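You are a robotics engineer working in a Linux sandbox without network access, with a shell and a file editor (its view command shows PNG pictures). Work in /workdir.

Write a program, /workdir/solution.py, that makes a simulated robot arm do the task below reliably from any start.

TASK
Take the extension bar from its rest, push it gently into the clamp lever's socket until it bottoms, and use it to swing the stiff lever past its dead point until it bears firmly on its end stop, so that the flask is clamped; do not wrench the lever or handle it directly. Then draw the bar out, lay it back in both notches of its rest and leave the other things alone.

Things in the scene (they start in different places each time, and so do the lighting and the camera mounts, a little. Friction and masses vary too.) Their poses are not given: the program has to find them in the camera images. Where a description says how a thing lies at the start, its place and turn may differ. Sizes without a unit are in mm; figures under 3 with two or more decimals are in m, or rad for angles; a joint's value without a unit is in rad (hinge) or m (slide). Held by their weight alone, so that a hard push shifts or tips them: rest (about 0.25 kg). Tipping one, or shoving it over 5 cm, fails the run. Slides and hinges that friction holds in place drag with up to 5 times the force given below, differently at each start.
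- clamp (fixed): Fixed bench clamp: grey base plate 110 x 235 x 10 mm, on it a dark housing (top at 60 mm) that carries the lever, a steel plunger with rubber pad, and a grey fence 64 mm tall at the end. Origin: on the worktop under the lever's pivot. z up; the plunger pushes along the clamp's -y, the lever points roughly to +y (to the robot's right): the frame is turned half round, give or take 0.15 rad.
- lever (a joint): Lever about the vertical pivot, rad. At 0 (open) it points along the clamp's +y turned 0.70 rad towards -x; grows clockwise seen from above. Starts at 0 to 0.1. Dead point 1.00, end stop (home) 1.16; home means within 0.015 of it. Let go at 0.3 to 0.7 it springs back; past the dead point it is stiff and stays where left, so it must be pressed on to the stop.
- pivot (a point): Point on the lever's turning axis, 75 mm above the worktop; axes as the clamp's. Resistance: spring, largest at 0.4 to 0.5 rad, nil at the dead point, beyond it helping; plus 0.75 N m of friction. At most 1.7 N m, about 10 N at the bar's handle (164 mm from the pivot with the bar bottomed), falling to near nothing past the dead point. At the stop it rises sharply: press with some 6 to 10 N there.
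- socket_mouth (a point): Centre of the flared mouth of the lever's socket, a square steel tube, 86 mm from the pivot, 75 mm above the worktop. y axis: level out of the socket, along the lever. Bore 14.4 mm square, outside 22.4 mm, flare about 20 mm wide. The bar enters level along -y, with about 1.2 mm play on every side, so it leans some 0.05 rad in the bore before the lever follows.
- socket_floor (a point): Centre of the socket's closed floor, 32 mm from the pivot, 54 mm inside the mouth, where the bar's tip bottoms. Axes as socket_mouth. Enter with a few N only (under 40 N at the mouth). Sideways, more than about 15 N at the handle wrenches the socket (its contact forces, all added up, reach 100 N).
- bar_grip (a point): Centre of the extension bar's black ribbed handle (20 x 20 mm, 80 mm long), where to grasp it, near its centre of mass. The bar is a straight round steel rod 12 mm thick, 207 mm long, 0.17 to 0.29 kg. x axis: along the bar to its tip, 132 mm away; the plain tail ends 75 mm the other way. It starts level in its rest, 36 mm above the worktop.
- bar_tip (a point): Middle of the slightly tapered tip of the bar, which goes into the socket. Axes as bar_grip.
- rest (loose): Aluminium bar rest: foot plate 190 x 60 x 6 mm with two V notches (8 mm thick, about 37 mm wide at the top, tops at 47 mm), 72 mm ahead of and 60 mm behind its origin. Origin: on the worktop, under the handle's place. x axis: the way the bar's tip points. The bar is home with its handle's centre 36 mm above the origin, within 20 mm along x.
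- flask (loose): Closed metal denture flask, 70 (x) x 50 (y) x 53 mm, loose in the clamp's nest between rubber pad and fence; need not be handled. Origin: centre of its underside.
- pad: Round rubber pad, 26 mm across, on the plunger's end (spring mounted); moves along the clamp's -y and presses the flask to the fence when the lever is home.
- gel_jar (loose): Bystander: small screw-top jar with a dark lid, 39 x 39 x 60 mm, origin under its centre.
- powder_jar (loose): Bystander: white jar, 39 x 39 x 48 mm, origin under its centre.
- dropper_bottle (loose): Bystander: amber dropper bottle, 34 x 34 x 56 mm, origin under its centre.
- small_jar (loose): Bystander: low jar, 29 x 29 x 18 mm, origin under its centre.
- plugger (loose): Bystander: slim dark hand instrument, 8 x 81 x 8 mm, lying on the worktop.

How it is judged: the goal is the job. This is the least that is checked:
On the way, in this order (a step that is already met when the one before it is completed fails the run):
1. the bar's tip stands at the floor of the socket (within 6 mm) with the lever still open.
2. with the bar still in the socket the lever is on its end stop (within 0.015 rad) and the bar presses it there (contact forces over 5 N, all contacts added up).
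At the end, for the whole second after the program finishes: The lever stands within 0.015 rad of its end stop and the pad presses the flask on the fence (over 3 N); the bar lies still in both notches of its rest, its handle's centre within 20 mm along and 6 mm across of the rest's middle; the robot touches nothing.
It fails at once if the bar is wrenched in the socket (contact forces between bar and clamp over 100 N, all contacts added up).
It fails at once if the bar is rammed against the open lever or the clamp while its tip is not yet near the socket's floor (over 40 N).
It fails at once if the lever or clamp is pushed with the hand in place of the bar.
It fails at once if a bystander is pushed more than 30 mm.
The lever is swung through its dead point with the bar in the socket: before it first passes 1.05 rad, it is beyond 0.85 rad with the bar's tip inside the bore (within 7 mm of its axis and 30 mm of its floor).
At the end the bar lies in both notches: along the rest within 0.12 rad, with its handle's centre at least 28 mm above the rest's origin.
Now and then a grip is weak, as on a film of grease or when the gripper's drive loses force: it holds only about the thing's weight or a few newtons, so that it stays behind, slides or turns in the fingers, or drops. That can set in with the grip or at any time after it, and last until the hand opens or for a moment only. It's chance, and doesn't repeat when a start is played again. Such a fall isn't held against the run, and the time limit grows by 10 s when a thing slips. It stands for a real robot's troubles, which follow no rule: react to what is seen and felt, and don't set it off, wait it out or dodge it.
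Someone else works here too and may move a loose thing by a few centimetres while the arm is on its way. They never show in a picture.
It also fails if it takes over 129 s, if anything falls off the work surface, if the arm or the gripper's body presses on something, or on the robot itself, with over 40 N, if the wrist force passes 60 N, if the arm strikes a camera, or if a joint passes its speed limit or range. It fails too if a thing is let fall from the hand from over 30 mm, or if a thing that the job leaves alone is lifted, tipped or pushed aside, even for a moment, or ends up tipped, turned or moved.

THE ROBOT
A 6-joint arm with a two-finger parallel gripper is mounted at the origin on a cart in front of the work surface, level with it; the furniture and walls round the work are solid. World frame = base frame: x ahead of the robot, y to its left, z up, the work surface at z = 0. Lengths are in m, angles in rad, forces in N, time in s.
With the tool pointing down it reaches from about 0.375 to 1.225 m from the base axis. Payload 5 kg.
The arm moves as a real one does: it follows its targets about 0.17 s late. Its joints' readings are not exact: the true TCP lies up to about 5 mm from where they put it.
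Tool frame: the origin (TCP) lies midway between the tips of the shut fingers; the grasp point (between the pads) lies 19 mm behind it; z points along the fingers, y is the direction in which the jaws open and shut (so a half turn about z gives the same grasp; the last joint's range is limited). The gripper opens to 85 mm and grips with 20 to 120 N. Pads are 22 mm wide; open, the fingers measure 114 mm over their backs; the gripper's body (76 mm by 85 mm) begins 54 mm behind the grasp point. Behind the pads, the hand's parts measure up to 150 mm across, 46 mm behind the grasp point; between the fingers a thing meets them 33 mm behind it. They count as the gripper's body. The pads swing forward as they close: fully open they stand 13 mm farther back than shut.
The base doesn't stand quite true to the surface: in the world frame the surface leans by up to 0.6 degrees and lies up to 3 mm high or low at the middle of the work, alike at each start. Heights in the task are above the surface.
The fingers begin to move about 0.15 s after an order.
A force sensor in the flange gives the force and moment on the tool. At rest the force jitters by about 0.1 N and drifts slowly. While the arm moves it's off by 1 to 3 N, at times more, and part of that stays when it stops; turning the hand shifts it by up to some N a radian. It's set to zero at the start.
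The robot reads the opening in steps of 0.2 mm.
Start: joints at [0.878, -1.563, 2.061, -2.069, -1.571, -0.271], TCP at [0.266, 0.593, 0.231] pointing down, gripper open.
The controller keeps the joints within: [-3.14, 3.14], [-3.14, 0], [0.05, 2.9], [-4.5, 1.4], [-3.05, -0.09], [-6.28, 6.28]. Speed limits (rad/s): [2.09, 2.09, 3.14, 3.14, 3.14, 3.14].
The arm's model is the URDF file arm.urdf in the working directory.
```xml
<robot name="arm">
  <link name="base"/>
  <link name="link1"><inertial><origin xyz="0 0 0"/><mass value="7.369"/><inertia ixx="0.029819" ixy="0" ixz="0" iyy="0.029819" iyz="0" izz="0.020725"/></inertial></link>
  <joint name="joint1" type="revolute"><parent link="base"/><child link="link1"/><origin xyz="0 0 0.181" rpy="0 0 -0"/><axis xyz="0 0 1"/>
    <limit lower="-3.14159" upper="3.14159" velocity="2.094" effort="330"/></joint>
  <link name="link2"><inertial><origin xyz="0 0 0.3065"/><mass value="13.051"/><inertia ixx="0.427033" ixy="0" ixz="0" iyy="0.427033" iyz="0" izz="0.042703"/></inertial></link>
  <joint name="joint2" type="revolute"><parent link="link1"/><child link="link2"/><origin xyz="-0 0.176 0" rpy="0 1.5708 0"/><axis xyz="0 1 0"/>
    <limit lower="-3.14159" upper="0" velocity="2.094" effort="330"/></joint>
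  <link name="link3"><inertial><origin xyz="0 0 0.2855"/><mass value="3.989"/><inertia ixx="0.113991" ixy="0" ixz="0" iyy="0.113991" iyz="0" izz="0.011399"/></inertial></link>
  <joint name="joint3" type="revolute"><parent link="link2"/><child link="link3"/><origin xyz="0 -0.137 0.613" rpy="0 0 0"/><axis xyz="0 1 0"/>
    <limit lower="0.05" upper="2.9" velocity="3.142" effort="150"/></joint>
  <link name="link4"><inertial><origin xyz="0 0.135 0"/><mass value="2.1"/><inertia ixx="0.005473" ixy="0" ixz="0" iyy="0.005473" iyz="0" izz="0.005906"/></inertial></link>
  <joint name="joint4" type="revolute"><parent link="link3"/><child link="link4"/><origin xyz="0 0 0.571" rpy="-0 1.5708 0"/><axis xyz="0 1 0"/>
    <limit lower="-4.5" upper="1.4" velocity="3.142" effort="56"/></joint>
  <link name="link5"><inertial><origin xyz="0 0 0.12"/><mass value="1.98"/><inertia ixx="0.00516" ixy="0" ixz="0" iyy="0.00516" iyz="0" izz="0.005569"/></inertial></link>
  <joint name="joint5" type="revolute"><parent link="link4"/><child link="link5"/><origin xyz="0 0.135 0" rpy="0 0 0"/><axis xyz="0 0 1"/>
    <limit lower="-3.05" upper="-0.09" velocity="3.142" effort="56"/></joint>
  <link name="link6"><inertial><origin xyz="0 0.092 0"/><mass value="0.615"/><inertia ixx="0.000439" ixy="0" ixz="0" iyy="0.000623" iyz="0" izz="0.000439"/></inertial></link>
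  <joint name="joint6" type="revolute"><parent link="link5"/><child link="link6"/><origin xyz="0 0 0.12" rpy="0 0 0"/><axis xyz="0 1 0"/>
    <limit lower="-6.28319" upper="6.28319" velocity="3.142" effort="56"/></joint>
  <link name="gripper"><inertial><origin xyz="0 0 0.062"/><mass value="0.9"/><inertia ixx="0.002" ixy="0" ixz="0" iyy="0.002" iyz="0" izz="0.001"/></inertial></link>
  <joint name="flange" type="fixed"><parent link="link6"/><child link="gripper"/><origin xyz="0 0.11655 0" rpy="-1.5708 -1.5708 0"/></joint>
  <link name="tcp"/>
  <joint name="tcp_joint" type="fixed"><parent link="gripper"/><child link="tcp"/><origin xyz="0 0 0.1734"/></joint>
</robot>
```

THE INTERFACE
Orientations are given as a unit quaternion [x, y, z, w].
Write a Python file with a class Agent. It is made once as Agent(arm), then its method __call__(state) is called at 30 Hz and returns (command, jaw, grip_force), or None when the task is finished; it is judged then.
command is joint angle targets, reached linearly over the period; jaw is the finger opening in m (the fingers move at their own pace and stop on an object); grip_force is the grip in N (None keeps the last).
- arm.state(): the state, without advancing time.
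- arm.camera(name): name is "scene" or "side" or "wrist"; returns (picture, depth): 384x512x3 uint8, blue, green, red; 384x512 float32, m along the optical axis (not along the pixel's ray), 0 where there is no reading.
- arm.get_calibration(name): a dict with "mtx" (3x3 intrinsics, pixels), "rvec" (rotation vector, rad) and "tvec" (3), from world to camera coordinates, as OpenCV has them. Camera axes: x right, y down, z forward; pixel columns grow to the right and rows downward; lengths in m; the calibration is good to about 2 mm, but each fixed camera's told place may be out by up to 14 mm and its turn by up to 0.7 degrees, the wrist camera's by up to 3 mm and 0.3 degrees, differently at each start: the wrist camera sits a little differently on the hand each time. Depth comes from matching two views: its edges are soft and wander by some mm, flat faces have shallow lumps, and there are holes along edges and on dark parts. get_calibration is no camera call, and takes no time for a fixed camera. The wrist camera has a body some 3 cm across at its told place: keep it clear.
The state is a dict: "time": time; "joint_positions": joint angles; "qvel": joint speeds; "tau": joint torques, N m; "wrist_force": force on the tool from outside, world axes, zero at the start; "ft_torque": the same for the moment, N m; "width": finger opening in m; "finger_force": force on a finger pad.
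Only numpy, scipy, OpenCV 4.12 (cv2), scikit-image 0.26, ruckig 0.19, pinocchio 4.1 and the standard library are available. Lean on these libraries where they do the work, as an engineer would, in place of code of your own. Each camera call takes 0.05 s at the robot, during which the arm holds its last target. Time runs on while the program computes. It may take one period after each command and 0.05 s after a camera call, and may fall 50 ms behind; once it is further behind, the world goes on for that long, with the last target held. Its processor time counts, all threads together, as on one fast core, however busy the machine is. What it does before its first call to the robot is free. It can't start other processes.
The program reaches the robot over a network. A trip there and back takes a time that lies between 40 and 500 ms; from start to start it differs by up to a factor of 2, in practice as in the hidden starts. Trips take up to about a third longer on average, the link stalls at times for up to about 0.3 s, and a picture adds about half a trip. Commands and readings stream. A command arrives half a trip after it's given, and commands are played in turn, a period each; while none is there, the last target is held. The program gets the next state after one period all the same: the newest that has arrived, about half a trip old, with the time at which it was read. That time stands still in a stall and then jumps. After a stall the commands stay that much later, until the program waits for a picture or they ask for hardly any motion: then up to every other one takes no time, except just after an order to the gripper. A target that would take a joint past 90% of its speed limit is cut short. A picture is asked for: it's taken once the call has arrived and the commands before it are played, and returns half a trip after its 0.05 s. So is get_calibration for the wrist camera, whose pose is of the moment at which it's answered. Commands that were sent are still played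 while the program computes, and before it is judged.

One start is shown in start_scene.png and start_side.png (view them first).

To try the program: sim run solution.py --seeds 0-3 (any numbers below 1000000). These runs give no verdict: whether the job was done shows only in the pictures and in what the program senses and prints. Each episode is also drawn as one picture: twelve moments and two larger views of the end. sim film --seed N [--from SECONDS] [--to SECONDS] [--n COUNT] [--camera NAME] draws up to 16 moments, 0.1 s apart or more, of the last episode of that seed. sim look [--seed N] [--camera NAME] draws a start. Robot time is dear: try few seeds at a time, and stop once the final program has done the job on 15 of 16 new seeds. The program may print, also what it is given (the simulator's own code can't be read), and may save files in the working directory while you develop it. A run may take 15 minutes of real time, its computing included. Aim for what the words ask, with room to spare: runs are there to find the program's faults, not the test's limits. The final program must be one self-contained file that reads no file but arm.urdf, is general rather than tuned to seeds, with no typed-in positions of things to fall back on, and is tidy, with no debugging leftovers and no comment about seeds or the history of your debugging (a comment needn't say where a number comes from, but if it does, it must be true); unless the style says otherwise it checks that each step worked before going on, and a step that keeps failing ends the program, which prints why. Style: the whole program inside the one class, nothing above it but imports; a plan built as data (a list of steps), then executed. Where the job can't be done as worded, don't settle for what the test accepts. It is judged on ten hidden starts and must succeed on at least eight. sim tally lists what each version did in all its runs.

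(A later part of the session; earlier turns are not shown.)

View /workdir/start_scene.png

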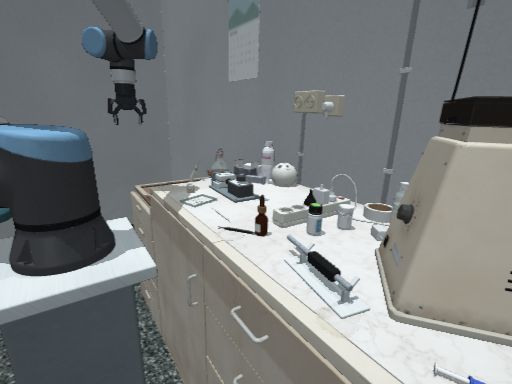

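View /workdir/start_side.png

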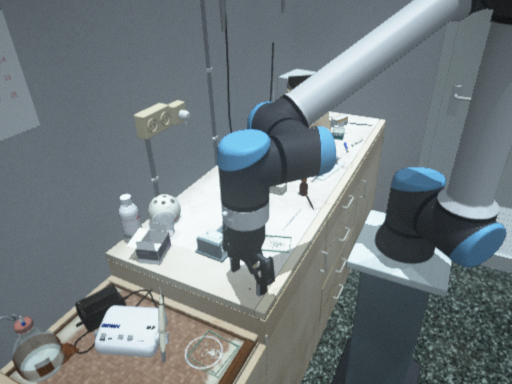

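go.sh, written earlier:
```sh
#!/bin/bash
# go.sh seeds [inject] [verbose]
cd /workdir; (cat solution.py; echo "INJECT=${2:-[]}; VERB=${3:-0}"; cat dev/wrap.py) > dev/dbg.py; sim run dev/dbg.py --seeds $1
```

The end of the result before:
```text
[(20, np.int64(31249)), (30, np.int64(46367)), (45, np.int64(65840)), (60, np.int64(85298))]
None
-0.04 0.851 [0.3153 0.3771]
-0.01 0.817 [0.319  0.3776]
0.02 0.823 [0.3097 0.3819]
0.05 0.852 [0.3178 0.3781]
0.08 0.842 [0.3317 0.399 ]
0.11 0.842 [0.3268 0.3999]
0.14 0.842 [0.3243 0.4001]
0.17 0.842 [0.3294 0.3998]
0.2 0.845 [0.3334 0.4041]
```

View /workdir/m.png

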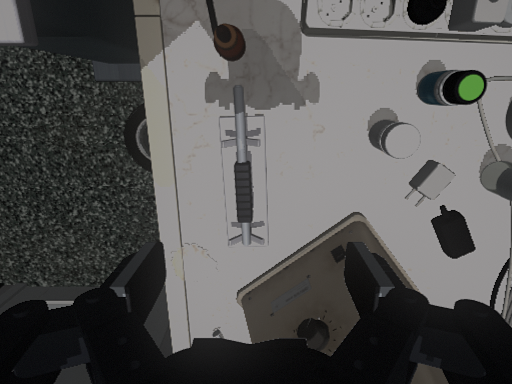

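```bash
cd /workdir; cat > dev/ed.py <<'E'
s=open('/workdir/solution.py').read()
def rep(a,b,n=1):
    global s
    assert s.count(a)==n,(a,s.count(a)); s=s.replace(a,b)
def cut(a,b,new):
    global s
    i=s.index(a); j=s.index(b,i); s=s[:i]+new+s[j:]
def save(): open('/workdir/solution.py','w').write(s)
E
PYTHONPATH=dev python3 - <<'E'
from ed import *
rep("for darkness in (30, 45, 60, 20):","for darkness in (45, 30, 60, 80, 20, 105):")
rep("black &= grey < (np.median(grey[handle]) + np.median(grey[rod])) / 2","black &= grey <= max((np.median(grey[handle]) + np.median(grey[rod])) / 2, np.percentile(grey[handle], 80))")
rep('''            bar = self.likeliest_bar(view, found)
            if bar is not None:
''','''            bar = self.likeliest_bar(view, found)
            if bar is not None and self.bar_support(view, bar) > 0.04:
''')
rep('''(0.055, 0.055, 0.022))])
''','''(0.055, 0.055, 0.022))]
        + [(0, 0, z, 0.065) for z in np.arange(0.17, 0.40, 0.045)])
''')
rep("stand for the bar and the hand round it","stand for the bar, the hand and the wrist")
rep("distance_upper_bound=0.04","distance_upper_bound=0.08")
cut("    def get_ready(self):","    def find_clamp",'''    def get_ready(self):
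        """Learn the trip's time, how the camera sits on the hand, and what juts out at the wrist's height."""
        self.joints, self.target = np.array(self.state["joint_positions"]), self.hand
        camera, self.intrinsics, self.rays = self.calibration("wrist")
        self.mount = self.hand.actInv(camera)
        self.trip = float(np.clip(self.arm.state()["time"] - self.state["time"], 0.3, 0.6))
        camera, _, rays = self.calibration("scene")
        _, depth = self.arm.camera("scene")
        points = (rays * depth[..., None])[self.smooth(depth, 0.04)] @ camera.rotation.T + camera.translation
        self.overhead = points[(points[:, 2] > 0.2) & (points[:, 2] < 0.55)]
        yield

''')
rep("for angle in (self.angle, self.HOME):\n            x, y","for angle in (self.angle + 0.3, self.HOME - 0.15):\n            x, y")
rep("spatial.KDTree(columns[columns[:, 2] > 0.035], balanced_tree=False)","spatial.KDTree(np.vstack([columns[columns[:, 2] > 0.035], self.overhead]),\n                                           balanced_tree=False)")
rep('''        # Readings are taken as solid things away from depth edges and from the hand itself.
        smooth = cv2.morphologyEx(depth, cv2.MORPH_GRADIENT, np.ones((3, 3))) < 0.012
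''','')
rep("solid=smooth & ~in_hand","solid=self.smooth(depth, 0.012) & ~in_hand")
rep('''    def look(self):
''','''    def calibration(self, name):
        """A camera's pose, its intrinsics and its pixels' rays."""
        told = self.arm.get_calibration(name)
        intrinsics = np.array(told["mtx"])
        rows, columns = np.mgrid[:384, :512]
        rays = np.stack([columns, rows, np.ones_like(rows)], axis=-1) @ np.linalg.inv(intrinsics).T
        return pin.SE3(pin.exp3(np.ravel(told["rvec"])), np.ravel(told["tvec"])).inverse(), intrinsics, rays

    @staticmethod
    def smooth(depth, step):
        """The pixels away from depth edges, where readings float between near and far."""
        return (depth > 0) & (cv2.morphologyEx(depth, cv2.MORPH_GRADIENT, np.ones((3, 3))) < step)

    def look(self):
''')
save()
E
sed -i 's/distance_upper_bound=0.05/distance_upper_bound=0.1/' dev/wrap.py
cat > dev/t15.py <<'E'
from svl import *
for s in SE:
  a,Vs=load(s);print(s,[ (lambda b:None if b is None else (a.flat(b),round(float(a.bar_support(V,b)),3),a.fit_rest(V,b) is not None))(a.spot_bar(V)) for V in Vs])
E
python3 dev/t15.py; dev/go.sh 13-15
```

```text
2 [None, (array([ 0.3997, -0.2903,  1.5498]), 0.076, True), (array([ 0.3969, -0.2899,  1.5223]), 0.104, True)]
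6 [None, (array([ 0.3943, -0.2631,  1.285 ]), 0.096, True), (array([ 0.3925, -0.2626,  1.2758]), 0.098, True)]
8 [None, None, (array([ 0.4552, -0.3414,  1.3766]), 0.096, True)]
9 [(array([0.5405, 0.1657, 1.3333]), 0.044, True), None, (array([ 0.4253, -0.3041,  1.2805]), 0.094, True)]
10 [None, None, (array([ 0.3904, -0.3296,  1.617 ]), 0.096, True)]
11 [(array([0.4962, 0.1793, 1.1698]), 0.054, True), None, (array([ 0.3513, -0.4225,  1.6767]), 0.094, True)]
12 [None, None, (array([ 0.3913, -0.2991,  1.335 ]), 0.1, True)]
13 [(array([0.5591, 0.2161, 1.8555]), 0.046, True), (array([ 0.4062, -0.2792,  1.3182]), 0.078, True), (array([ 0.4048, -0.2801,  1.3156]), 0.104, True)]
14 [None, None, (array([ 0.4056, -0.2862,  1.6655]), 0.096, True)]
15 [None, None, (array([ 0.4169, -0.3464,  1.6102]), 0.102, True)]
16 [(array([0.5393, 0.1965, 1.4768]), 0.056, True), None, (array([ 0.3977, -0.3617,  1.3642]), 0.092, True)]
17 [None, (array([ 0.4658, -0.3467,  1.3369]), 0.094, True), (array([ 0.4636, -0.3462,  1.3114]), 0.076, True)]
18 [None, None, (array([ 0.4711, -0.3254,  1.8079]), 0.096, True)]
19 [None, (array([ 0.4942, -0.3202,  1.5315]), 0.058, True), (array([ 0.4939, -0.3206,  1.5143]), 0.084, True)]
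20 [None, None, (array([ 0.3899, -0.3293,  1.449 ]), 0.102, True)]
21 [None, None, (array([ 0.4426, -0.2802,  1.8777]), 0.102, True)]
seed 13: ran (82.91 s, 3.87 s of it while the program computed)
  peaks (forces smoothed over 0.04 s; joint_speed as a share of its limit): {'wrist_N': 15.81, 'joint_speed': 0.41}
  printed:
      [0.7-3.8] find the clamp: C(594.4 241.9 5.4 y1.833 p0.011) a=0.072
      [3.8-8.1] align the camera: C(594.2 240.9 4.7 y1.833 p0.012) a=0.066
      [12.1-13.3] find a clear way for the bar: lean(0.06, -0.04) gap 12.1 lean(0.0, -0.04) gap inf lean(0.0, 0.0) gap inf
      [13.3-15.7] find the rest: B(404.6 -279.9 33.4 y1.315 p0.012) R(405.3 -278.0 -0.1 y1.321 p0.013)
      [15.7-19.5] find the bar: B(404.8 -281.1 34.6 y1.323 p0.011) R(405.1 -278.6 -0.9 y1.319 p0.013)
    file 12
      [19.5-23.0] take the bar: H(-0.0 0.1 -18.6 y0.000 p-0.000)
      [23.0-41.0] bottom the bar in the socket: lean(0.06, -0.04) gap 12.1 H(-0.1 0.0 -18.6 y0.001 p-0.001) H(-0.0 -0.0 -18.7 y0.001 p0.001) give 0.0 F[0.1 0.1 0.8] touch True left 3.6 H(0.0 -0.7 -18.8 y0.015 p0.004)
      [41.0-56.1] swing the lever home: lean(0.0, -0.04) gap inf sock 1.167 H(-0.1 0.6 -18.7 y-0.007 p0.001) peak tq 2.02 H 15.2 Mz 0.51 sum~54 base 0.60 press 1.28 H 10.3 at 1.198
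      [56.1-64.2] draw the bar out: lean(0.0, 0.0) gap inf give 0.0 F[0.1 0.  0.4] H(0.0 0.4 -18.6 y-0.004 p-0.001) give 0.0 F[0.1 0.  1. ] H(0.1 0.0 -18.5 y0.003 p-0.002)
      [64.2-77.5] lay the bar in its rest: H(0.1 -0.1 -18.7 y0.003 p-0.000) R(405.2 -278.9 -0.9 y1.321 p0.013) H(0.0 0.0 -18.6 y0.002 p-0.001) R(405.4 -279.2 -1.5 y1.322 p0.013) touch True left 2.1 R(405.3 -278.8 -0.7 y1.320 p0.013) B(405.4 -279.0 34.9 y1.322 p0.011)
      [77.5-81.3] inspect the lever: C(594.0 240.8 4.5 y1.833 p0.011) a=1.159
    Done: the flask is clamped and the bar is back in its rest.
seed 14: ran (76.77 s, 2.34 s of it while the program computed)
  peaks (forces smoothed over 0.04 s; joint_speed as a share of its limit): {'wrist_N': 16.12, 'joint_speed': 0.51}
  printed:
      [0.7-3.7] find the clamp: C(534.5 99.4 0.3 y1.302 p0.010) a=0.049
      [3.7-8.2] align the camera: C(534.1 97.8 0.6 y1.302 p0.009) a=0.042
      [12.2-12.9] find a clear way for the bar: lean(0.2, 0.02) gap 2.4 lean(0.035, -0.04) gap 3.3 lean(0.0, 0.0) gap 62.2
      [12.9-14.8] find the rest: B(406.2 -285.8 30.8 y1.670 p0.008) R(406.0 -288.9 -3.3 y1.661 p0.010)
      [14.8-18.7] find the bar: B(406.1 -286.3 32.2 y1.657 p0.010) R(406.4 -289.0 -3.5 y1.659 p0.010)
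    file 11
      [18.7-22.3] take the bar: H(0.2 0.1 -19.0 y0.002 p-0.001)
      [22.3-38.4] bottom the bar in the socket: lean(0.2, 0.02) gap 2.4 H(0.2 0.3 -19.0 y-0.001 p-0.001) H(0.4 0.4 -18.9 y-0.002 p-0.002) give 0.0 F[1.7 0.1 1.3] touch True left 4.2 H(0.2 -0.3 -18.9 y0.008 p-0.003)
      [38.4-53.0] swing the lever home: lean(0.035, -0.04) gap 3.3 sock 1.161 H(0.1 0.3 -19.2 y-0.001 p0.003) peak tq 1.96 H 15.0 Mz 0.53 sum~52 base 0.52 press 1.34 H 11.4 at 1.198
      [53.0-60.9] draw the bar out: lean(0.0, 0.0) gap 62.2 give 0.0 F[0.1 0.  0.8] H(0.1 0.7 -19.1 y-0.006 p0.001) give 0.0 F[0.  0.1 0.8] H(0.3 0.5 -18.9 y-0.002 p-0.001)
      [60.9-72.7] lay the bar in its rest: H(0.3 0.3 -19.0 y-0.002 p-0.000) R(406.8 -289.0 -3.4 y1.660 p0.010) H(0.1 0.4 -18.9 y-0.003 p-0.001) R(406.7 -289.2 -3.5 y1.661 p0.010) touch True left 2.8 R(406.6 -288.8 -3.3 y1.659 p0.010) B(406.5 -288.8 32.6 y1.657 p0.006)
      [72.7-75.2] inspect the lever: C(533.8 98.3 0.6 y1.302 p0.012) a=1.162
    Done: the flask is clamped and the bar is back in its rest.
seed 15: ran (81.15 s, 3.04 s of it while the program computed)
  peaks (forces smoothed over 0.04 s; joint_speed as a share of its limit): {'wrist_N': 17.26, 'joint_speed': 0.41}
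  printed:
      [0.7-3.6] find the clamp: C(572.9 122.4 5.0 y1.378 p0.005) a=0.042
      [3.6-8.1] align the camera: C(577.4 119.3 3.6 y1.378 p0.005) a=0.032
      [12.0-12.7] find a clear way for the bar: lean(0.06, 0.13) gap 12.6 lean(0.0, -0.04) gap 2.5 lean(0.0, 0.0) gap 34.2
      [12.7-14.6] find the rest: B(421.1 -345.9 35.0 y1.608 p0.001) R(421.3 -352.6 0.5 y1.604 p0.005)
      [14.6-18.4] find the bar: B(420.7 -346.4 34.6 y1.602 p0.004) R(421.0 -352.5 -0.8 y1.602 p0.004)
    file 13
      [18.4-21.8] take the bar: H(0.3 0.8 -18.6 y-0.004 p-0.001)
      [21.8-39.9] bottom the bar in the socket: lean(0.06, 0.13) gap 12.6 H(0.3 0.6 -18.5 y-0.001 p-0.002) H(0.3 0.5 -18.6 y0.001 p-0.002) give 0.0 F[2.3 2.  2.7] touch True left 3.0 H(0.3 0.8 -18.7 y-0.008 p0.003)
      [39.9-55.0] swing the lever home: lean(0.0, -0.04) gap 2.5 sock 1.150 H(0.3 0.6 -18.7 y-0.000 p0.001) peak tq 1.97 H 16.3 Mz 0.73 sum~49 base 0.48 press 1.29 H 12.8 at 1.192
      [55.0-62.9] draw the bar out: lean(0.0, 0.0) gap 34.2 give 0.0 F[0.1 0.  0.8] H(0.2 0.6 -18.6 y-0.000 p-0.001) give 0.0 F[0.1 0.1 0.8] H(0.3 0.7 -18.7 y-0.002 p0.000)
      [62.9-75.8] lay the bar in its rest: H(0.1 0.4 -18.7 y0.001 p-0.000) R(421.4 -352.3 -0.6 y1.599 p0.005) H(0.2 0.4 -18.6 y0.001 p-0.001) R(421.9 -352.4 -1.4 y1.603 p0.004) touch True left 2.0 R(421.5 -352.2 -0.6 y1.602 p0.004) B(421.9 -352.5 35.2 y1.605 p0.001)
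      [75.8-79.6] inspect the lever: C(577.4 119.5 3.6 y1.378 p0.007) a=1.160
    Done: the flask is clamped and the bar is back in its rest.
seed 13 drawn, picture: /workdir/pics/film_32_13.png
seed 14 drawn, picture: /workdir/pics/film_32_14.png
seed 15 drawn, picture: /workdir/pics/film_32_15.png
3 run
```

```bash
cd /workdir; PYTHONPATH=dev python3 - <<'E'
from ed import *
rep("& (np.fmax(left, right) > 0)","& (np.fmin(left, right) > -0.001)")
cut("            centres = [self.BODY","            best = max(best","""            centres = np.array([self.BODY[:, :3] @ pose.rotation.T + pose.translation for pose in path(lean)])
            gap = min(self.surroundings.query(centres[:, sphere], distance_upper_bound=radius + ample)[0].min() - radius
                      for sphere, radius in enumerate(self.BODY[:, 3]))
""")
rep("best = max(best, (gap - 0.015 * np.linalg.norm(lean), gap, lean))\n            if gap == ample:","best = max(best, (min(gap, ample) - 0.015 * np.linalg.norm(lean), gap, lean))\n            if gap >= ample:")
rep('''    def slide_lean(self, angle):
        depths = np.linspace(self.STAND_OFF, self.BORE_DEPTH, 17)''','''    def slide_lean(self, angle, outermost=STAND_OFF):
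        depths = np.linspace(outermost, self.BORE_DEPTH, 17)''')
rep('''        lean = self.slide_lean(self.angle)
        if self.seated():
            depth = min(self.depth(), self.BORE_DEPTH - 0.003)
        else:
            depth = self.STAND_OFF
''','''        depth = min(self.depth(), self.BORE_DEPTH - 0.003) if self.seated() else self.STAND_OFF
        lean = self.slide_lean(self.angle, depth)
        if not self.seated():
''')
save()
E
python3 dev/t15.py | cut -c1-200; dev/go.sh 8 '[("bottom",2.2,.5,.04),("swing",4.0,.5,.035)]'; dev/go.sh 9 '[("draw",1.8,.5,.035),("lay",2.2,.5,.04)]'
```

```text
2 [None, (array([ 0.3997, -0.2903,  1.5498]), 0.072, True), (array([ 0.3969, -0.2899,  1.5223]), 0.1, True)]
6 [None, (array([ 0.3943, -0.2631,  1.285 ]), 0.082, True), (array([ 0.3925, -0.2626,  1.2758]), 0.098, True)]
8 [None, None, (array([ 0.4552, -0.3414,  1.3766]), 0.096, True)]
9 [None, None, (array([ 0.4253, -0.3041,  1.2805]), 0.09, True)]
10 [None, None, (array([ 0.3904, -0.3296,  1.617 ]), 0.092, True)]
11 [None, None, (array([ 0.3513, -0.4225,  1.6767]), 0.086, True)]
12 [None, None, (array([ 0.3913, -0.2991,  1.335 ]), 0.098, True)]
13 [None, (array([ 0.4062, -0.2792,  1.3182]), 0.076, True), (array([ 0.4048, -0.2801,  1.3156]), 0.098, True)]
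14 [None, None, (array([ 0.4056, -0.2862,  1.6655]), 0.094, True)]
15 [None, None, (array([ 0.4169, -0.3464,  1.6102]), 0.096, True)]
16 [None, None, (array([ 0.3977, -0.3617,  1.3642]), 0.09, True)]
17 [None, (array([ 0.4658, -0.3467,  1.3369]), 0.064, True), (array([ 0.4636, -0.3462,  1.3114]), 0.074, True)]
18 [None, None, (array([ 0.4711, -0.3254,  1.8079]), 0.088, True)]
19 [None, (array([ 0.4942, -0.3202,  1.5315]), 0.052, True), (array([ 0.4939, -0.3206,  1.5143]), 0.082, True)]
20 [None, None, (array([ 0.3899, -0.3293,  1.449 ]), 0.096, True)]
21 [None, None, (array([ 0.4426, -0.2802,  1.8777]), 0.096, True)]
seed 8: stopped at 129.01 s: out of time (129.01 s, 10.77 s of it while the program computed)
  peaks (forces smoothed over 0.04 s; joint_speed as a share of its limit): {'wrist_N': 3.42, 'joint_speed': 0.44}
  printed:
      [0.8-3.9] find the clamp: C(550.1 238.9 4.5 y1.334 p0.010) a=0.012
      [3.9-8.4] align the camera: C(550.9 240.8 3.7 y1.334 p0.011) a=0.014
      [12.6-12.7] find a clear way for the bar: lean(0.0, 0.0) gap inf lean(0.0, -0.04) gap inf lean(0.0, 0.0) gap inf
      [12.7-15.1] find the rest: B(457.0 -340.9 32.9 y1.386 p0.010) R(456.8 -335.2 -0.9 y1.378 p0.009)
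      [15.1-19.0] find the bar: B(455.7 -341.5 33.3 y1.383 p0.007) R(456.9 -335.3 -1.9 y1.379 p0.008)
    file 14
      [19.0-22.6] take the bar: H(0.1 -0.2 -18.9 y-0.000 p-0.003)
    INJECT 24.8
      [22.6-25.4] bottom the bar in the socket: lean(0.0, 0.0) gap inf
    25.4 s: could not bottom the bar in the socket: the handle has shifted between the fingers
      [28.5-47.5] find the bar: BNone BNone BNone BNone BNone BNone BNone BNone
    47.5 s: could not find the bar: it is not in sight
      [47.5-67.8] find the bar: BNone BNone BNone BNone BNone BNone BNone BNone
    67.8 s: could not find the bar: it is not in sight
      [67.8-88.2] find the bar: BNone BNone BNone BNone BNone BNone BNone BNone
    88.2 s: could not find the bar: it is not in sight
      [88.2-108.5] find the bar: BNone BNone BNone BNone BNone BNone BNone BNone
    108.5 s: could not find the bar: it is not in sight
      [108.5-128.4] find the bar: BNone BNone BNone BNone BNone BNone BNone
seed 8 drawn, picture: /workdir/pics/film_33_8.png
1 run
seed 9: stopped at 129.01 s: out of time (129.01 s, 5.46 s of it while the program computed)
  peaks (forces smoothed over 0.04 s; joint_speed as a share of its limit): {'wrist_N': 15.6, 'joint_speed': 0.44}
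  printed:
      [0.7-3.6] find the clamp: C(577.7 149.9 2.8 y1.296 p0.013) a=0.004
      [3.6-8.1] align the camera: C(577.7 146.0 2.8 y1.296 p0.013) a=0.002
      [12.1-12.4] find a clear way for the bar: lean(0.06, 0.13) gap 16.2 lean(0.0, -0.04) gap 27.5 lean(0.0, 0.0) gap 86.7
      [12.4-14.5] find the rest: B(424.5 -305.2 32.5 y1.278 p0.004) R(423.2 -308.3 -1.7 y1.275 p0.013)
      [14.5-18.2] find the bar: B(424.0 -305.9 33.4 y1.272 p0.010) R(423.1 -309.6 -2.3 y1.275 p0.013)
    file 15
      [18.2-21.7] take the bar: H(0.0 0.4 -18.8 y-0.004 p-0.003)
      [21.7-38.7] bottom the bar in the socket: lean(0.06, 0.13) gap 16.2 H(0.0 0.5 -18.8 y-0.005 p-0.004) H(0.1 0.4 -18.7 y-0.002 p-0.004) give 0.0 F[1.  1.9 1. ] touch True left 4.0 H(0.1 0.4 -18.7 y-0.003 p-0.003)
      [38.7-53.5] swing the lever home: lean(0.0, -0.04) gap 27.5 sock 1.170 H(0.3 0.3 -18.7 y0.002 p-0.004) peak tq 2.00 H 14.3 Mz 0.38 sum~55 base 0.60 press 1.25 H 9.8 at 1.199
    INJECT 55.4
      [53.5-55.9] draw the bar out: lean(0.0, 0.0) gap 86.7 give 0.0 F[0.  0.1 0.9]
    55.9 s: could not draw the bar out: the handle has shifted between the fingers
      [55.9-59.5] free the hand: H(6.1 0.2 -6.8 y-0.003 p-0.106)
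      [59.5-62.4] find the bar: B(456.9 13.2 64.1 y0.836 p0.116) RNone
      [64.3-73.1] draw the bar out: lean(0.0, 0.0) gap 86.7 give 0.0 F[0.1 0.  0.3] H(0.1 0.7 -18.2 y-0.006 p-0.004) give 0.0 F[0.1 0.  1.4] H(0.1 0.7 -18.2 y-0.005 p-0.006)
    INJECT 75.4
    75.9 s: could not lay the bar in its rest: the handle has shifted between the fingers
    76.6 s: could not free the hand: the bar has left the fingers
      [79.4-98.2] find the bar: BNone BNone BNone BNone BNone BNone BNone BNone
    98.2 s: could not find the bar: it is not in sight
      [98.2-118.6] find the bar: BNone BNone BNone BNone BNone BNone BNone BNone
    118.6 s: could not find the bar: it is not in sight
      [118.6-128.8] find the bar: BNone BNone BNone
seed 9 drawn, picture: /workdir/pics/film_34_9.png
1 run
```

View /workdir/pics/film_33_8.png

View /workdir/pics/film_34_9.png

```bash
cd /workdir; ls -la data; sim film --seed 8 --from 24.6 --to 26.2 --n 8 --camera scene; sim film --seed 9 --from 75.3 --to 76.9 --n 8 --camera scene
```

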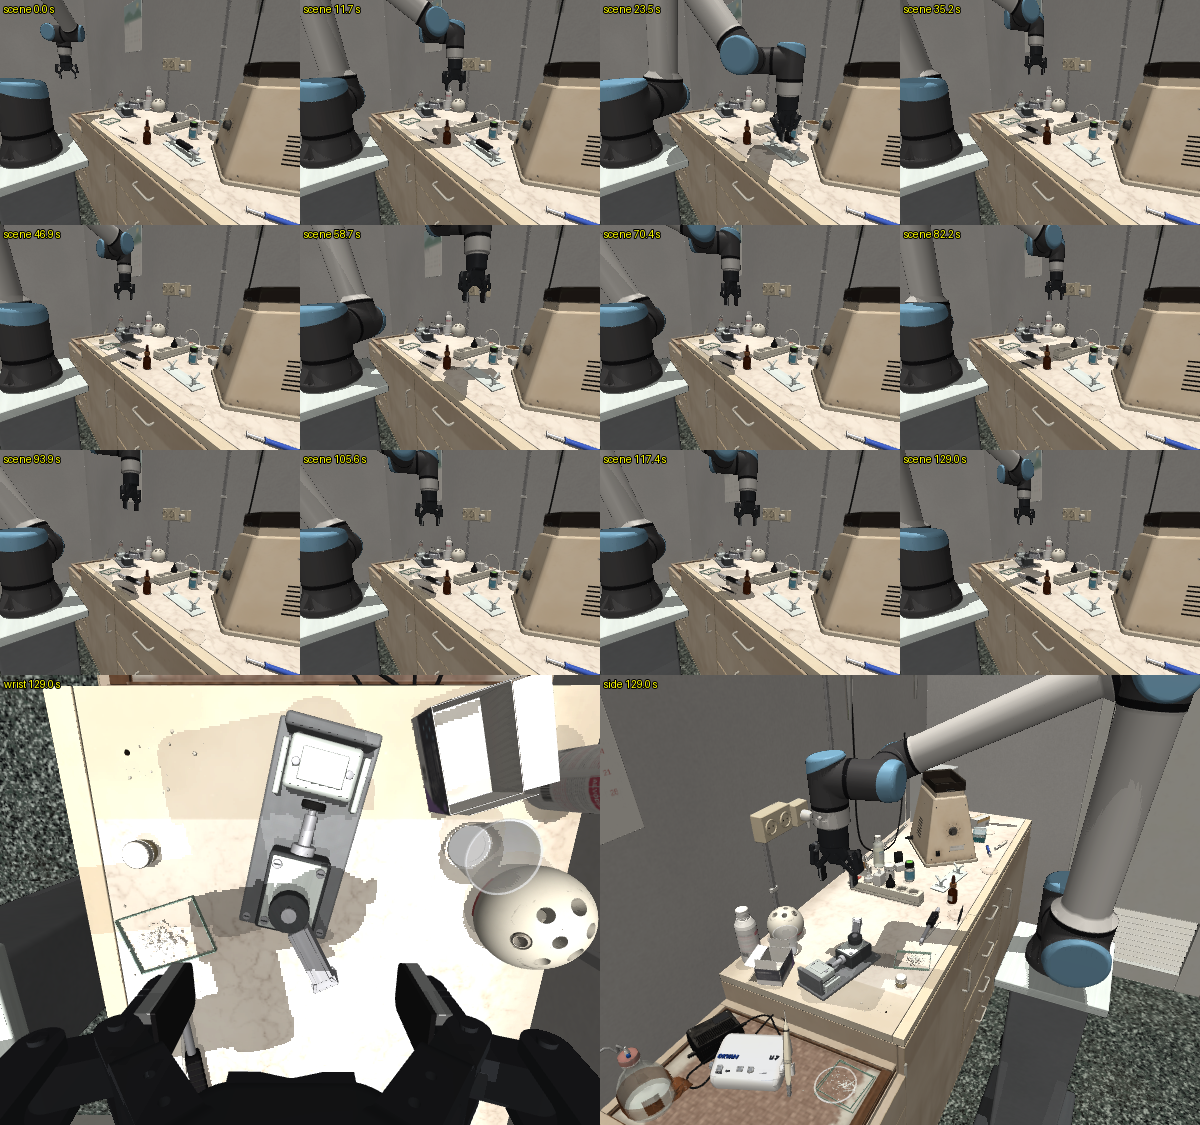

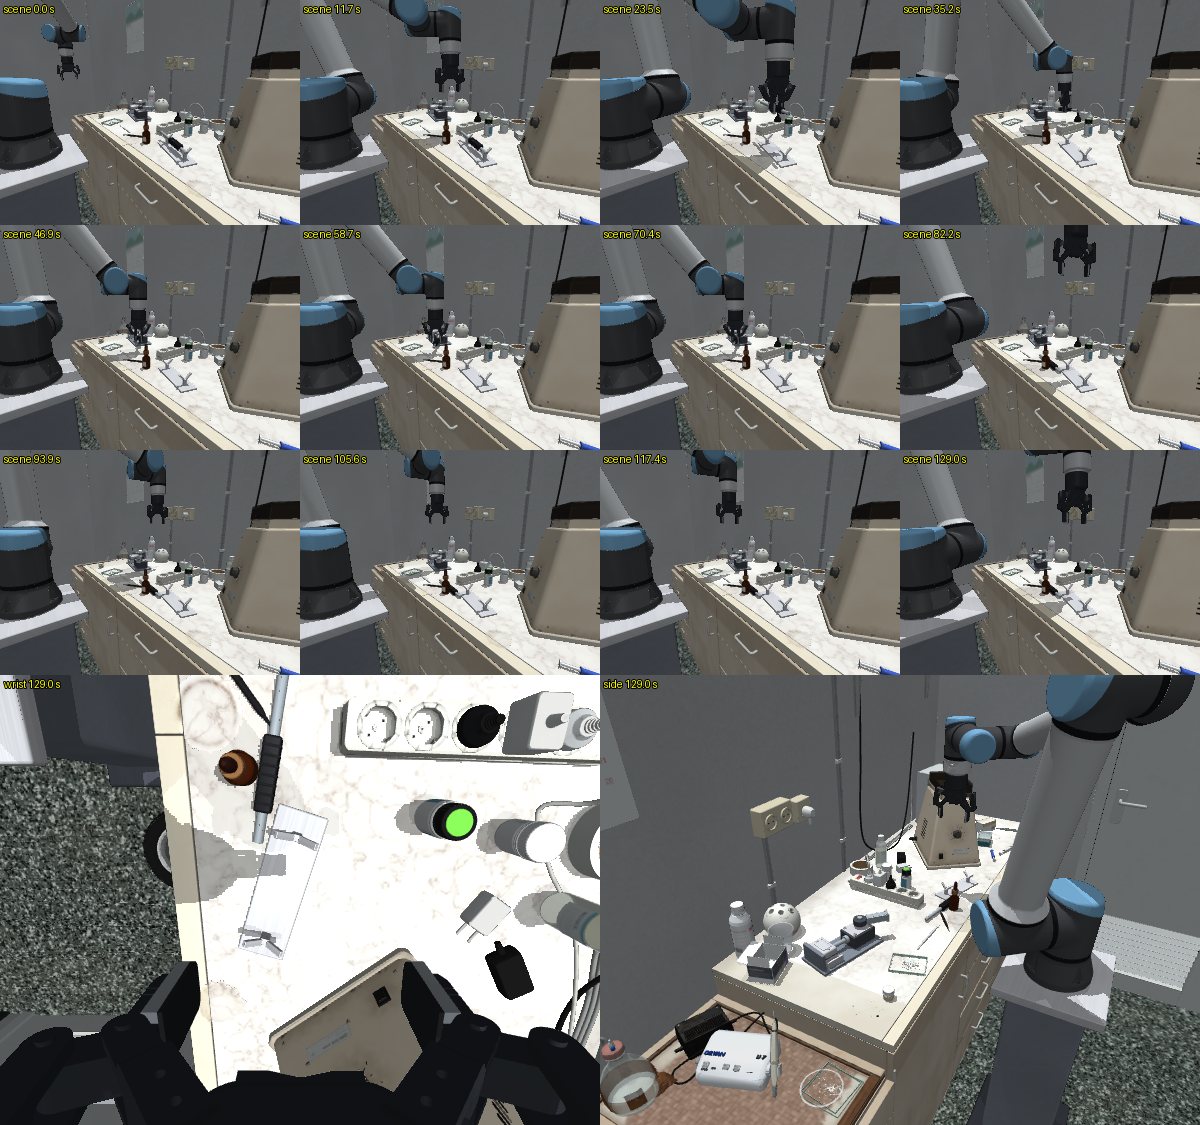

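```text
total 296000
drwxr-xr-x 2 agent agent     4096 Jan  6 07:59 .
drwxr-xr-x 6 agent agent     4096 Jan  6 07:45 ..
-rw-r--r-- 1 agent agent  4130416 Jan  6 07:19 e0.pkl
-rw-r--r-- 1 agent agent  9815013 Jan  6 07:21 e1_1.pkl
-rw-r--r-- 1 agent agent  9815013 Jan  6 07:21 e1_2.pkl
-rw-r--r-- 1 agent agent  9888852 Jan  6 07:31 e2_3.pkl
-rw-r--r-- 1 agent agent 20243535 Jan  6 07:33 e2_4.pkl
-rw-r--r-- 1 agent agent 26461682 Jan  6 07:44 r10.pkl
-rw-r--r-- 1 agent agent 27769584 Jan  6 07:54 r11.pkl
-rw-r--r-- 1 agent agent 27830760 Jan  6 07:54 r12.pkl
-rw-r--r-- 1 agent agent 27837854 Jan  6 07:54 r13.pkl
-rw-r--r-- 1 agent agent        0 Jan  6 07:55 r14.pkl
-rw-r--r-- 1 agent agent        0 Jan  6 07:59 r15.pkl
-rw-r--r-- 1 agent agent 25029280 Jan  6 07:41 r5.pkl
-rw-r--r-- 1 agent agent 26445552 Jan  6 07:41 r6.pkl
-rw-r--r-- 1 agent agent 26467823 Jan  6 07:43 r7.pkl
-rw-r--r-- 1 agent agent 30656498 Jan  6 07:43 r8.pkl
-rw-r--r-- 1 agent agent 30672614 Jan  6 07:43 r9.pkl
picture: /workdir/pics/part_3_8.png
picture: /workdir/pics/part_4_9.png
```

```bash
cd /workdir; PYTHONPATH=dev python3 - <<'E'
from ed import *
rep("close = np.linalg.norm(view.points - bar.translation, axis=2) < 0.16","close = (np.linalg.norm(view.points - bar.translation, axis=2) < 0.16) & (view.height > 0.009)")
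rep("self.WIDE, self.NARROW, self.GRIP = 0.085, 0.042, 50.0".replace("self.",""),"WIDE, NARROW, GRIP = 0.085, 0.036, 50.0")
cut("    # Spheres (x, y, z, radius)","    # Working the socket",'''    # Spheres (x, y, z, radius), in the held bar's frame, that stand for the hand and for all that moves with it.
    FINGERS = np.array([(0, side * y, z, radius) for side in (-1, 1) for y, z, radius in (
        (0.015, -0.009, 0.013), (0.022, 0.015, 0.018), (0.040, 0.040, 0.022), (0.055, 0.055, 0.022))])
    BODY = np.vstack([FINGERS,
                      [(x, 0, 0, ROD_RADIUS) for x, ROD_RADIUS in ()] or np.empty((0, 4)),
                      ])

''')
cut("    BODY = np.vstack([FINGERS,","    # Working the socket",'''    BODY = np.vstack([[(x, 0, 0, 0.006) for x in (*np.arange(-0.070, -0.039, 0.005), 0.05, 0.06, 0.07)],
                      [(x, 0, 0, 0.0125) for x in np.arange(-0.032, 0.033, 0.008)],
                      FINGERS,
                      [(0, 0, z, 0.065) for z in np.arange(0.17, 0.40, 0.045)]])

''')
cut("        tops = []\n","    def check_room",'''        tops = []
        for angle in (self.angle + 0.3, self.HOME - 0.15):
            x, y, _ = self.lever(angle).act(np.array([-0.22, 0.0, 0.0]))
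            view = yield from self.survey(x, y - self.mount.translation[0], 0.19)
            tops.append(view.points[view.solid & (view.height > 0.04)])
        tops = np.vstack(tops)
        radius = np.hypot(*self.local(self.clamp, tops).T[:2])
        columns = self.columns(tops[(radius > self.MOUTH + 0.012) & (radius < 0.34)], 0.035)
        self.surroundings = spatial.KDTree(np.vstack([columns, self.overhead]), balanced_tree=False)

''')
rep("Model what stands where the bar's tail and the hand must go, as columns under the tops seen.","Model what stands where the bar's tail and the hand must go.")
cut("    def find_bar(self):","    def insert_bar",'''    def find_bar(self):
        """Look where the bar was last known to be, then more widely; end just above its handle."""
        self.jaw = self.WIDE
        x, y, z = self.bar.translation
        spots = [self.frame(x, y, max(z + rise, self.headroom(self.bar)), self.heading(self.bar))
                 for rise in (0.10, 0.17)]
        stations = [self.frame(*station, self.STATION_HEIGHT, np.pi / 2) for station in self.STATIONS]
        for spot in spots + sorted(stations, key=lambda station: self.distance(station, self.bar)):
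            yield from self.travel(spot * self.DOWN)
            view = yield from self.look()
            bar = self.spot_bar(view)
            if bar is not None:
                break
        self.require(bar is not None, "it is not in sight")
        self.rest = self.fit_rest(view, self.rest) or self.rest
        for _ in range(4):
            self.bar = bar
            grip = self.choose_grip(view)
            grasp = bar * grip
            yield from self.travel(self.frame(z=max(0.06, self.headroom(bar) - grasp.translation[2])) * grasp)
            view = yield from self.look()
            bar = self.fit_bar(view, self.bar) or self.spot_bar(view)
            self.require(bar is not None, "it has gone from under the hand")
            if self.distance(bar, self.bar) < 0.008:
                self.bar, self.grasp = bar, bar * grip
                return
        raise self.Trouble("it does not lie still")

    def take_bar(self):
        self.jaw = self.NARROW
        yield from self.wait(0.3)
        yield from self.move(self.frame(z=0.010) * self.grasp, 0.10)
        yield from self.move(self.grasp, 0.03)
        self.jaw = 0.0
        yield from self.wait(1.5 + self.trip, until=lambda: self.state["finger_force"] > 0.8 * self.GRIP)
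        self.require(abs(self.state["width"] - 2 * self.HALF_WIDTH) < 0.004, "the fingers are not on the handle")
        self.require(self.state["finger_force"] > 0.6 * self.GRIP, "the grip is weak")
        self.hold, self.grip_trusted = self.grasp.actInv(self.bar), True
        if not self.seated():
            yield from self.move(self.frame(z=0.025) * self.target, 0.06)
            yield from self.check_hold(slack=2.0)

''')
cut("    def grasp_pose(self","    def check_hold",'''    def choose_grip(self, view):
        """The tool's pose in the bar's frame: mid-handle if the fingers fit there, their tips clear of the worktop."""
        lift = max(0.0, self.GRASP_DEPTH + 0.004 - self.local(view.bench, self.bar.translation)[2])
        tops = view.points[view.solid & (view.height > 0.012)]
        x, y, z = self.local(self.bar, tops).T
        beside = (np.hypot(y, z) > 0.017) & (np.hypot(x, y) < 0.10)
        neighbours = spatial.KDTree(self.columns(tops[beside], 0.0), balanced_tree=False)
        spread = self.NARROW / 2 - self.HALF_WIDTH

        def merit(shift):
            poses = [self.bar * self.frame(shift, side * spread, lift) for side in (-1, 1)]
            return self.clearance(neighbours, self.FINGERS, poses, 0.004) - 0.02 * abs(shift)

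        shift = max((0.0, 0.015, -0.015, 0.028, -0.028), key=merit)
        return self.frame(x=shift, z=lift - self.GRASP_DEPTH) * self.DOWN

''')
cut("        ample = 0.012\n","        self.require(best[1]",'''        ample = 0.012
        best = (-np.inf, None, None)
        for lean in sorted(leans, key=np.linalg.norm):
            gap = self.clearance(self.surroundings, self.BODY, path(lean), ample)
            best = max(best, (gap - 0.015 * np.linalg.norm(lean), gap, lean))
            if gap == ample:
                break
''')
rep('''    def under(self, heights, xy):''','''    def headroom(self, pose):
        """The height at which the open fingers are above everything round a place."""
        return self.under(self.obstacles(0.07), pose.translation[:2]) + 0.01

    @staticmethod
    def columns(tops, floor):
        """Points that fill the space from the floor up to the low tops that were seen."""
        cell = 0.0015
        tops = np.unique(np.round(tops[tops[:, 2] < 0.17] / cell), axis=0) * cell
        points = (tops[:, None] - np.outer(np.arange(0, 0.17, 2 * cell), [0, 0, 1])).reshape(-1, 3)
        return points[points[:, 2] > floor]

    @staticmethod
    def clearance(tree, spheres, poses, ample):
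        """The least gap between a tree's points and spheres put at each of the poses, up to an ample one."""
        centres = np.array([spheres[:, :3] @ pose.rotation.T + pose.translation for pose in poses])
        return min(ample, *(tree.query(centres[:, index], distance_upper_bound=radius + ample)[0].min() - radius
                            for index, radius in enumerate(spheres[:, 3])))

    def under(self, heights, xy):''')
rep("self.require(self.state[\"width\"] > self.NARROW - 0.01,","self.require(self.state[\"width\"] > self.NARROW - 0.008,")
save()
w=open('dev/wrap.py').read()
w=w.replace("st['time']>150","st['time']>126+10*len(s.fired)*0 or s.nf>3").replace("s.over=None","s.over=None; s.nf=0")
w=w.replace("                finally:\n                    if s.notes","                except Base.Trouble:\n                    s.nf+= 2 if st.name=='find the bar' else 0; raise\n                finally:\n                    if s.notes")
w=w.replace("    def socket_angle","    def choose_grip(s,v):\n        h=super().choose_grip(v); s.notes.append('grip%s'%np.round(h.translation*1e3,1)); return h\n    def socket_angle")
open('dev/wrap.py','w').write(w)
E
rm data/r[5-9].pkl data/r1[0-3].pkl; touch data/x{1..9}; dev/go.sh 8 '[("bottom",2.2,.5,.04),("swing",4.0,.5,.035)]'; dev/go.sh 10 '[("lay",1.8,.5,.04)]'
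```

```text
seed 8: ran (127.7 s, 2.73 s of it while the program computed)
  peaks (forces smoothed over 0.04 s; joint_speed as a share of its limit): {'wrist_N': 14.45, 'joint_speed': 0.44}
  printed:
      [0.8-3.9] find the clamp: C(550.1 238.9 4.5 y1.334 p0.010) a=0.012
      [3.9-8.5] align the camera: C(551.0 240.7 3.6 y1.334 p0.011) a=0.014
      [12.6-12.7] find a clear way for the bar: lean(0.0, 0.0) gap inf lean(0.0, -0.04) gap inf lean(0.0, 0.0) gap inf
      [12.7-15.1] find the rest: B(456.4 -340.4 32.7 y1.377 p0.015) R(456.7 -334.8 -1.0 y1.375 p0.009)
      [15.1-18.9] find the bar: B(455.6 -341.7 33.5 y1.381 p0.005) R(456.8 -335.7 -2.0 y1.378 p0.008) grip[  0.   0. -19.]
    file 16
      [18.9-22.7] take the bar: H(0.2 -0.3 -18.8 y0.003 p-0.002)
    INJECT 24.9
      [22.7-25.5] bottom the bar in the socket: lean(0.0, 0.0) gap inf
    25.5 s: could not bottom the bar in the socket: the handle has shifted between the fingers
    26.3 s: could not free the hand: the bar has left the fingers
      [29.1-32.7] find the bar: B(514.0 4.0 12.5 y1.832 p0.004) R(457.6 -331.3 -1.0 y1.375 p0.010) grip[ 0.   0.  -5.9]
      [32.7-36.6] take the bar: H(0.2 -0.4 -4.9 y0.003 p-0.001)
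      [36.6-52.8] bottom the bar in the socket: lean(0.0, 0.0) gap inf H(0.4 -0.4 -5.1 y0.002 p0.000) H(0.3 -0.2 -4.9 y-0.000 p-0.002) give 0.0 F[0.1 0.1 0.8] touch True left 3.6 H(-0.0 -0.4 -5.6 y-0.001 p0.023)
    INJECT 56.8
      [52.8-59.8] swing the lever home: lean(0.0, -0.04) gap inf peak tq 1.92 H 13.7 Mz 0.35 sum~53
    59.8 s: could not swing the lever home: the handle has shifted between the fingers
      [59.8-63.4] free the hand: H(1.0 -0.5 -4.9 y-0.002 p0.011)
      [63.4-65.2] measure the lever: C(551.0 240.8 3.6 y1.334 p0.010) a=0.240
      [65.2-68.9] find the bar: B(589.0 78.6 70.1 y1.806 p0.074) RNone grip[  0.   0. -19.]
      [71.2-77.6] bottom the bar in the socket: lean(0.0, 0.0) gap inf give 0.0 F[0. 0. 0.] touch True left 3.8 HNone
    77.6 s: could not bottom the bar in the socket: the bar is not seen in the hand
      [77.6-81.6] free the hand: HNone
      [81.6-83.3] measure the lever: C(551.0 240.8 3.6 y1.334 p0.010) a=0.238
      [83.3-87.1] find the bar: B(586.2 78.7 70.0 y1.789 p0.075) RNone grip[  0.   0. -19.]
      [89.5-95.9] bottom the bar in the socket: lean(0.0, 0.0) gap inf give 0.0 F[0. 0. 0.] touch True left 3.7 H(0.6 1.5 -21.2 y-0.085 p0.060)
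    95.9 s: could not bottom the bar in the socket: the bar has slid 2.2 mm and turned 0.06 rad in the fingers
      [95.9-107.0] free the hand: H(0.6 -0.4 -24.8 y-0.009 p0.150)
      [107.0-109.3] measure the lever: C(551.0 240.9 3.6 y1.334 p0.010) a=0.236
      [109.3-113.3] find the bar: B(583.3 12.9 11.9 y2.185 p0.003) RNone grip[ 0.  0. -6.]
      [113.3-117.4] take the bar: H(0.4 -0.3 -5.3 y0.003 p0.000)
      [117.4-126.0] bottom the bar in the socket: lean(0.0, 0.0) gap inf H(0.6 -0.2 -5.4 y0.001 p-0.001) H(0.3 -0.4 -5.4 y0.005 p-0.000) give 0.0 F[0. 0. 1.]
seed 8 drawn, picture: /workdir/pics/film_35_8.png
1 run
seed 10: ran (99.28 s, 1.52 s of it while the program computed)
  peaks (forces smoothed over 0.04 s; joint_speed as a share of its limit): {'wrist_N': 16.29, 'joint_speed': 0.42}
  printed:
      [0.9-4.2] find the clamp: C(596.7 161.5 3.3 y1.518 p0.010) a=0.031
      [4.2-9.1] align the camera: C(600.6 161.5 2.1 y1.518 p0.008) a=0.035
      [13.7-14.0] find a clear way for the bar: lean(0.0, 0.0) gap 29.1 lean(0.0, -0.04) gap 37.1 lean(0.0, 0.0) gap 29.1
      [14.0-16.3] find the rest: B(393.4 -327.6 32.5 y1.617 p0.001) R(394.0 -331.3 -1.3 y1.617 p0.010)
      [16.3-20.5] find the bar: B(393.9 -328.9 32.1 y1.623 p0.010) R(393.8 -331.7 -2.9 y1.619 p0.009) grip[  0.   0. -19.]
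    file 17
      [20.5-24.7] take the bar: H(0.4 0.6 -18.5 y-0.003 p-0.002)
      [24.7-43.1] bottom the bar in the socket: lean(0.0, 0.0) gap 29.1 H(0.3 0.6 -18.5 y-0.002 p-0.002) H(0.3 0.8 -18.5 y-0.005 p-0.002) give 0.0 F[0.1 0.1 1.6] touch True left 3.3 H(0.3 1.0 -18.6 y-0.009 p-0.001)
      [43.1-56.2] swing the lever home: lean(0.0, -0.04) gap 37.1 sock 1.159 H(0.3 1.0 -18.6 y-0.006 p0.001) peak tq 2.02 H 14.9 Mz 0.45 sum~55 base 0.65 press 1.33 H 10.8 at 1.194
      [56.2-64.7] draw the bar out: lean(0.0, 0.0) gap 29.1 give 0.0 F[0.1 0.1 1.3] H(0.3 0.6 -18.6 y-0.003 p0.001) give 0.0 F[0.1 0.1 0.6] H(0.2 0.9 -18.5 y-0.006 p-0.003)
    INJECT 66.5
    67.2 s: could not lay the bar in its rest: the handle has shifted between the fingers
    68.0 s: could not free the hand: the bar has left the fingers
      [71.0-75.4] find the bar: B(321.9 -124.3 11.6 y0.809 p0.025) R(394.3 -329.4 -1.6 y1.617 p0.010) grip[ 0.  0. -7.]
      [75.4-79.5] take the bar: H(-0.3 0.5 -5.7 y-0.002 p-0.005)
      [79.5-93.7] lay the bar in its rest: H(-0.3 0.4 -5.7 y-0.000 p-0.006) R(394.7 -332.3 -3.4 y1.617 p0.009) H(-0.3 0.6 -5.6 y-0.003 p-0.007) R(394.5 -332.4 -3.6 y1.618 p0.009) touch True left 1.5 R(394.0 -331.8 -2.7 y1.614 p0.009) B(394.1 -332.5 32.2 y1.619 p0.011)
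      [93.7-97.6] inspect the lever: C(600.5 161.7 2.1 y1.518 p0.011) a=1.159
    Done: the flask is clamped and the bar is back in its rest.
seed 10 drawn, picture: /workdir/pics/film_36_10.png
1 run
```

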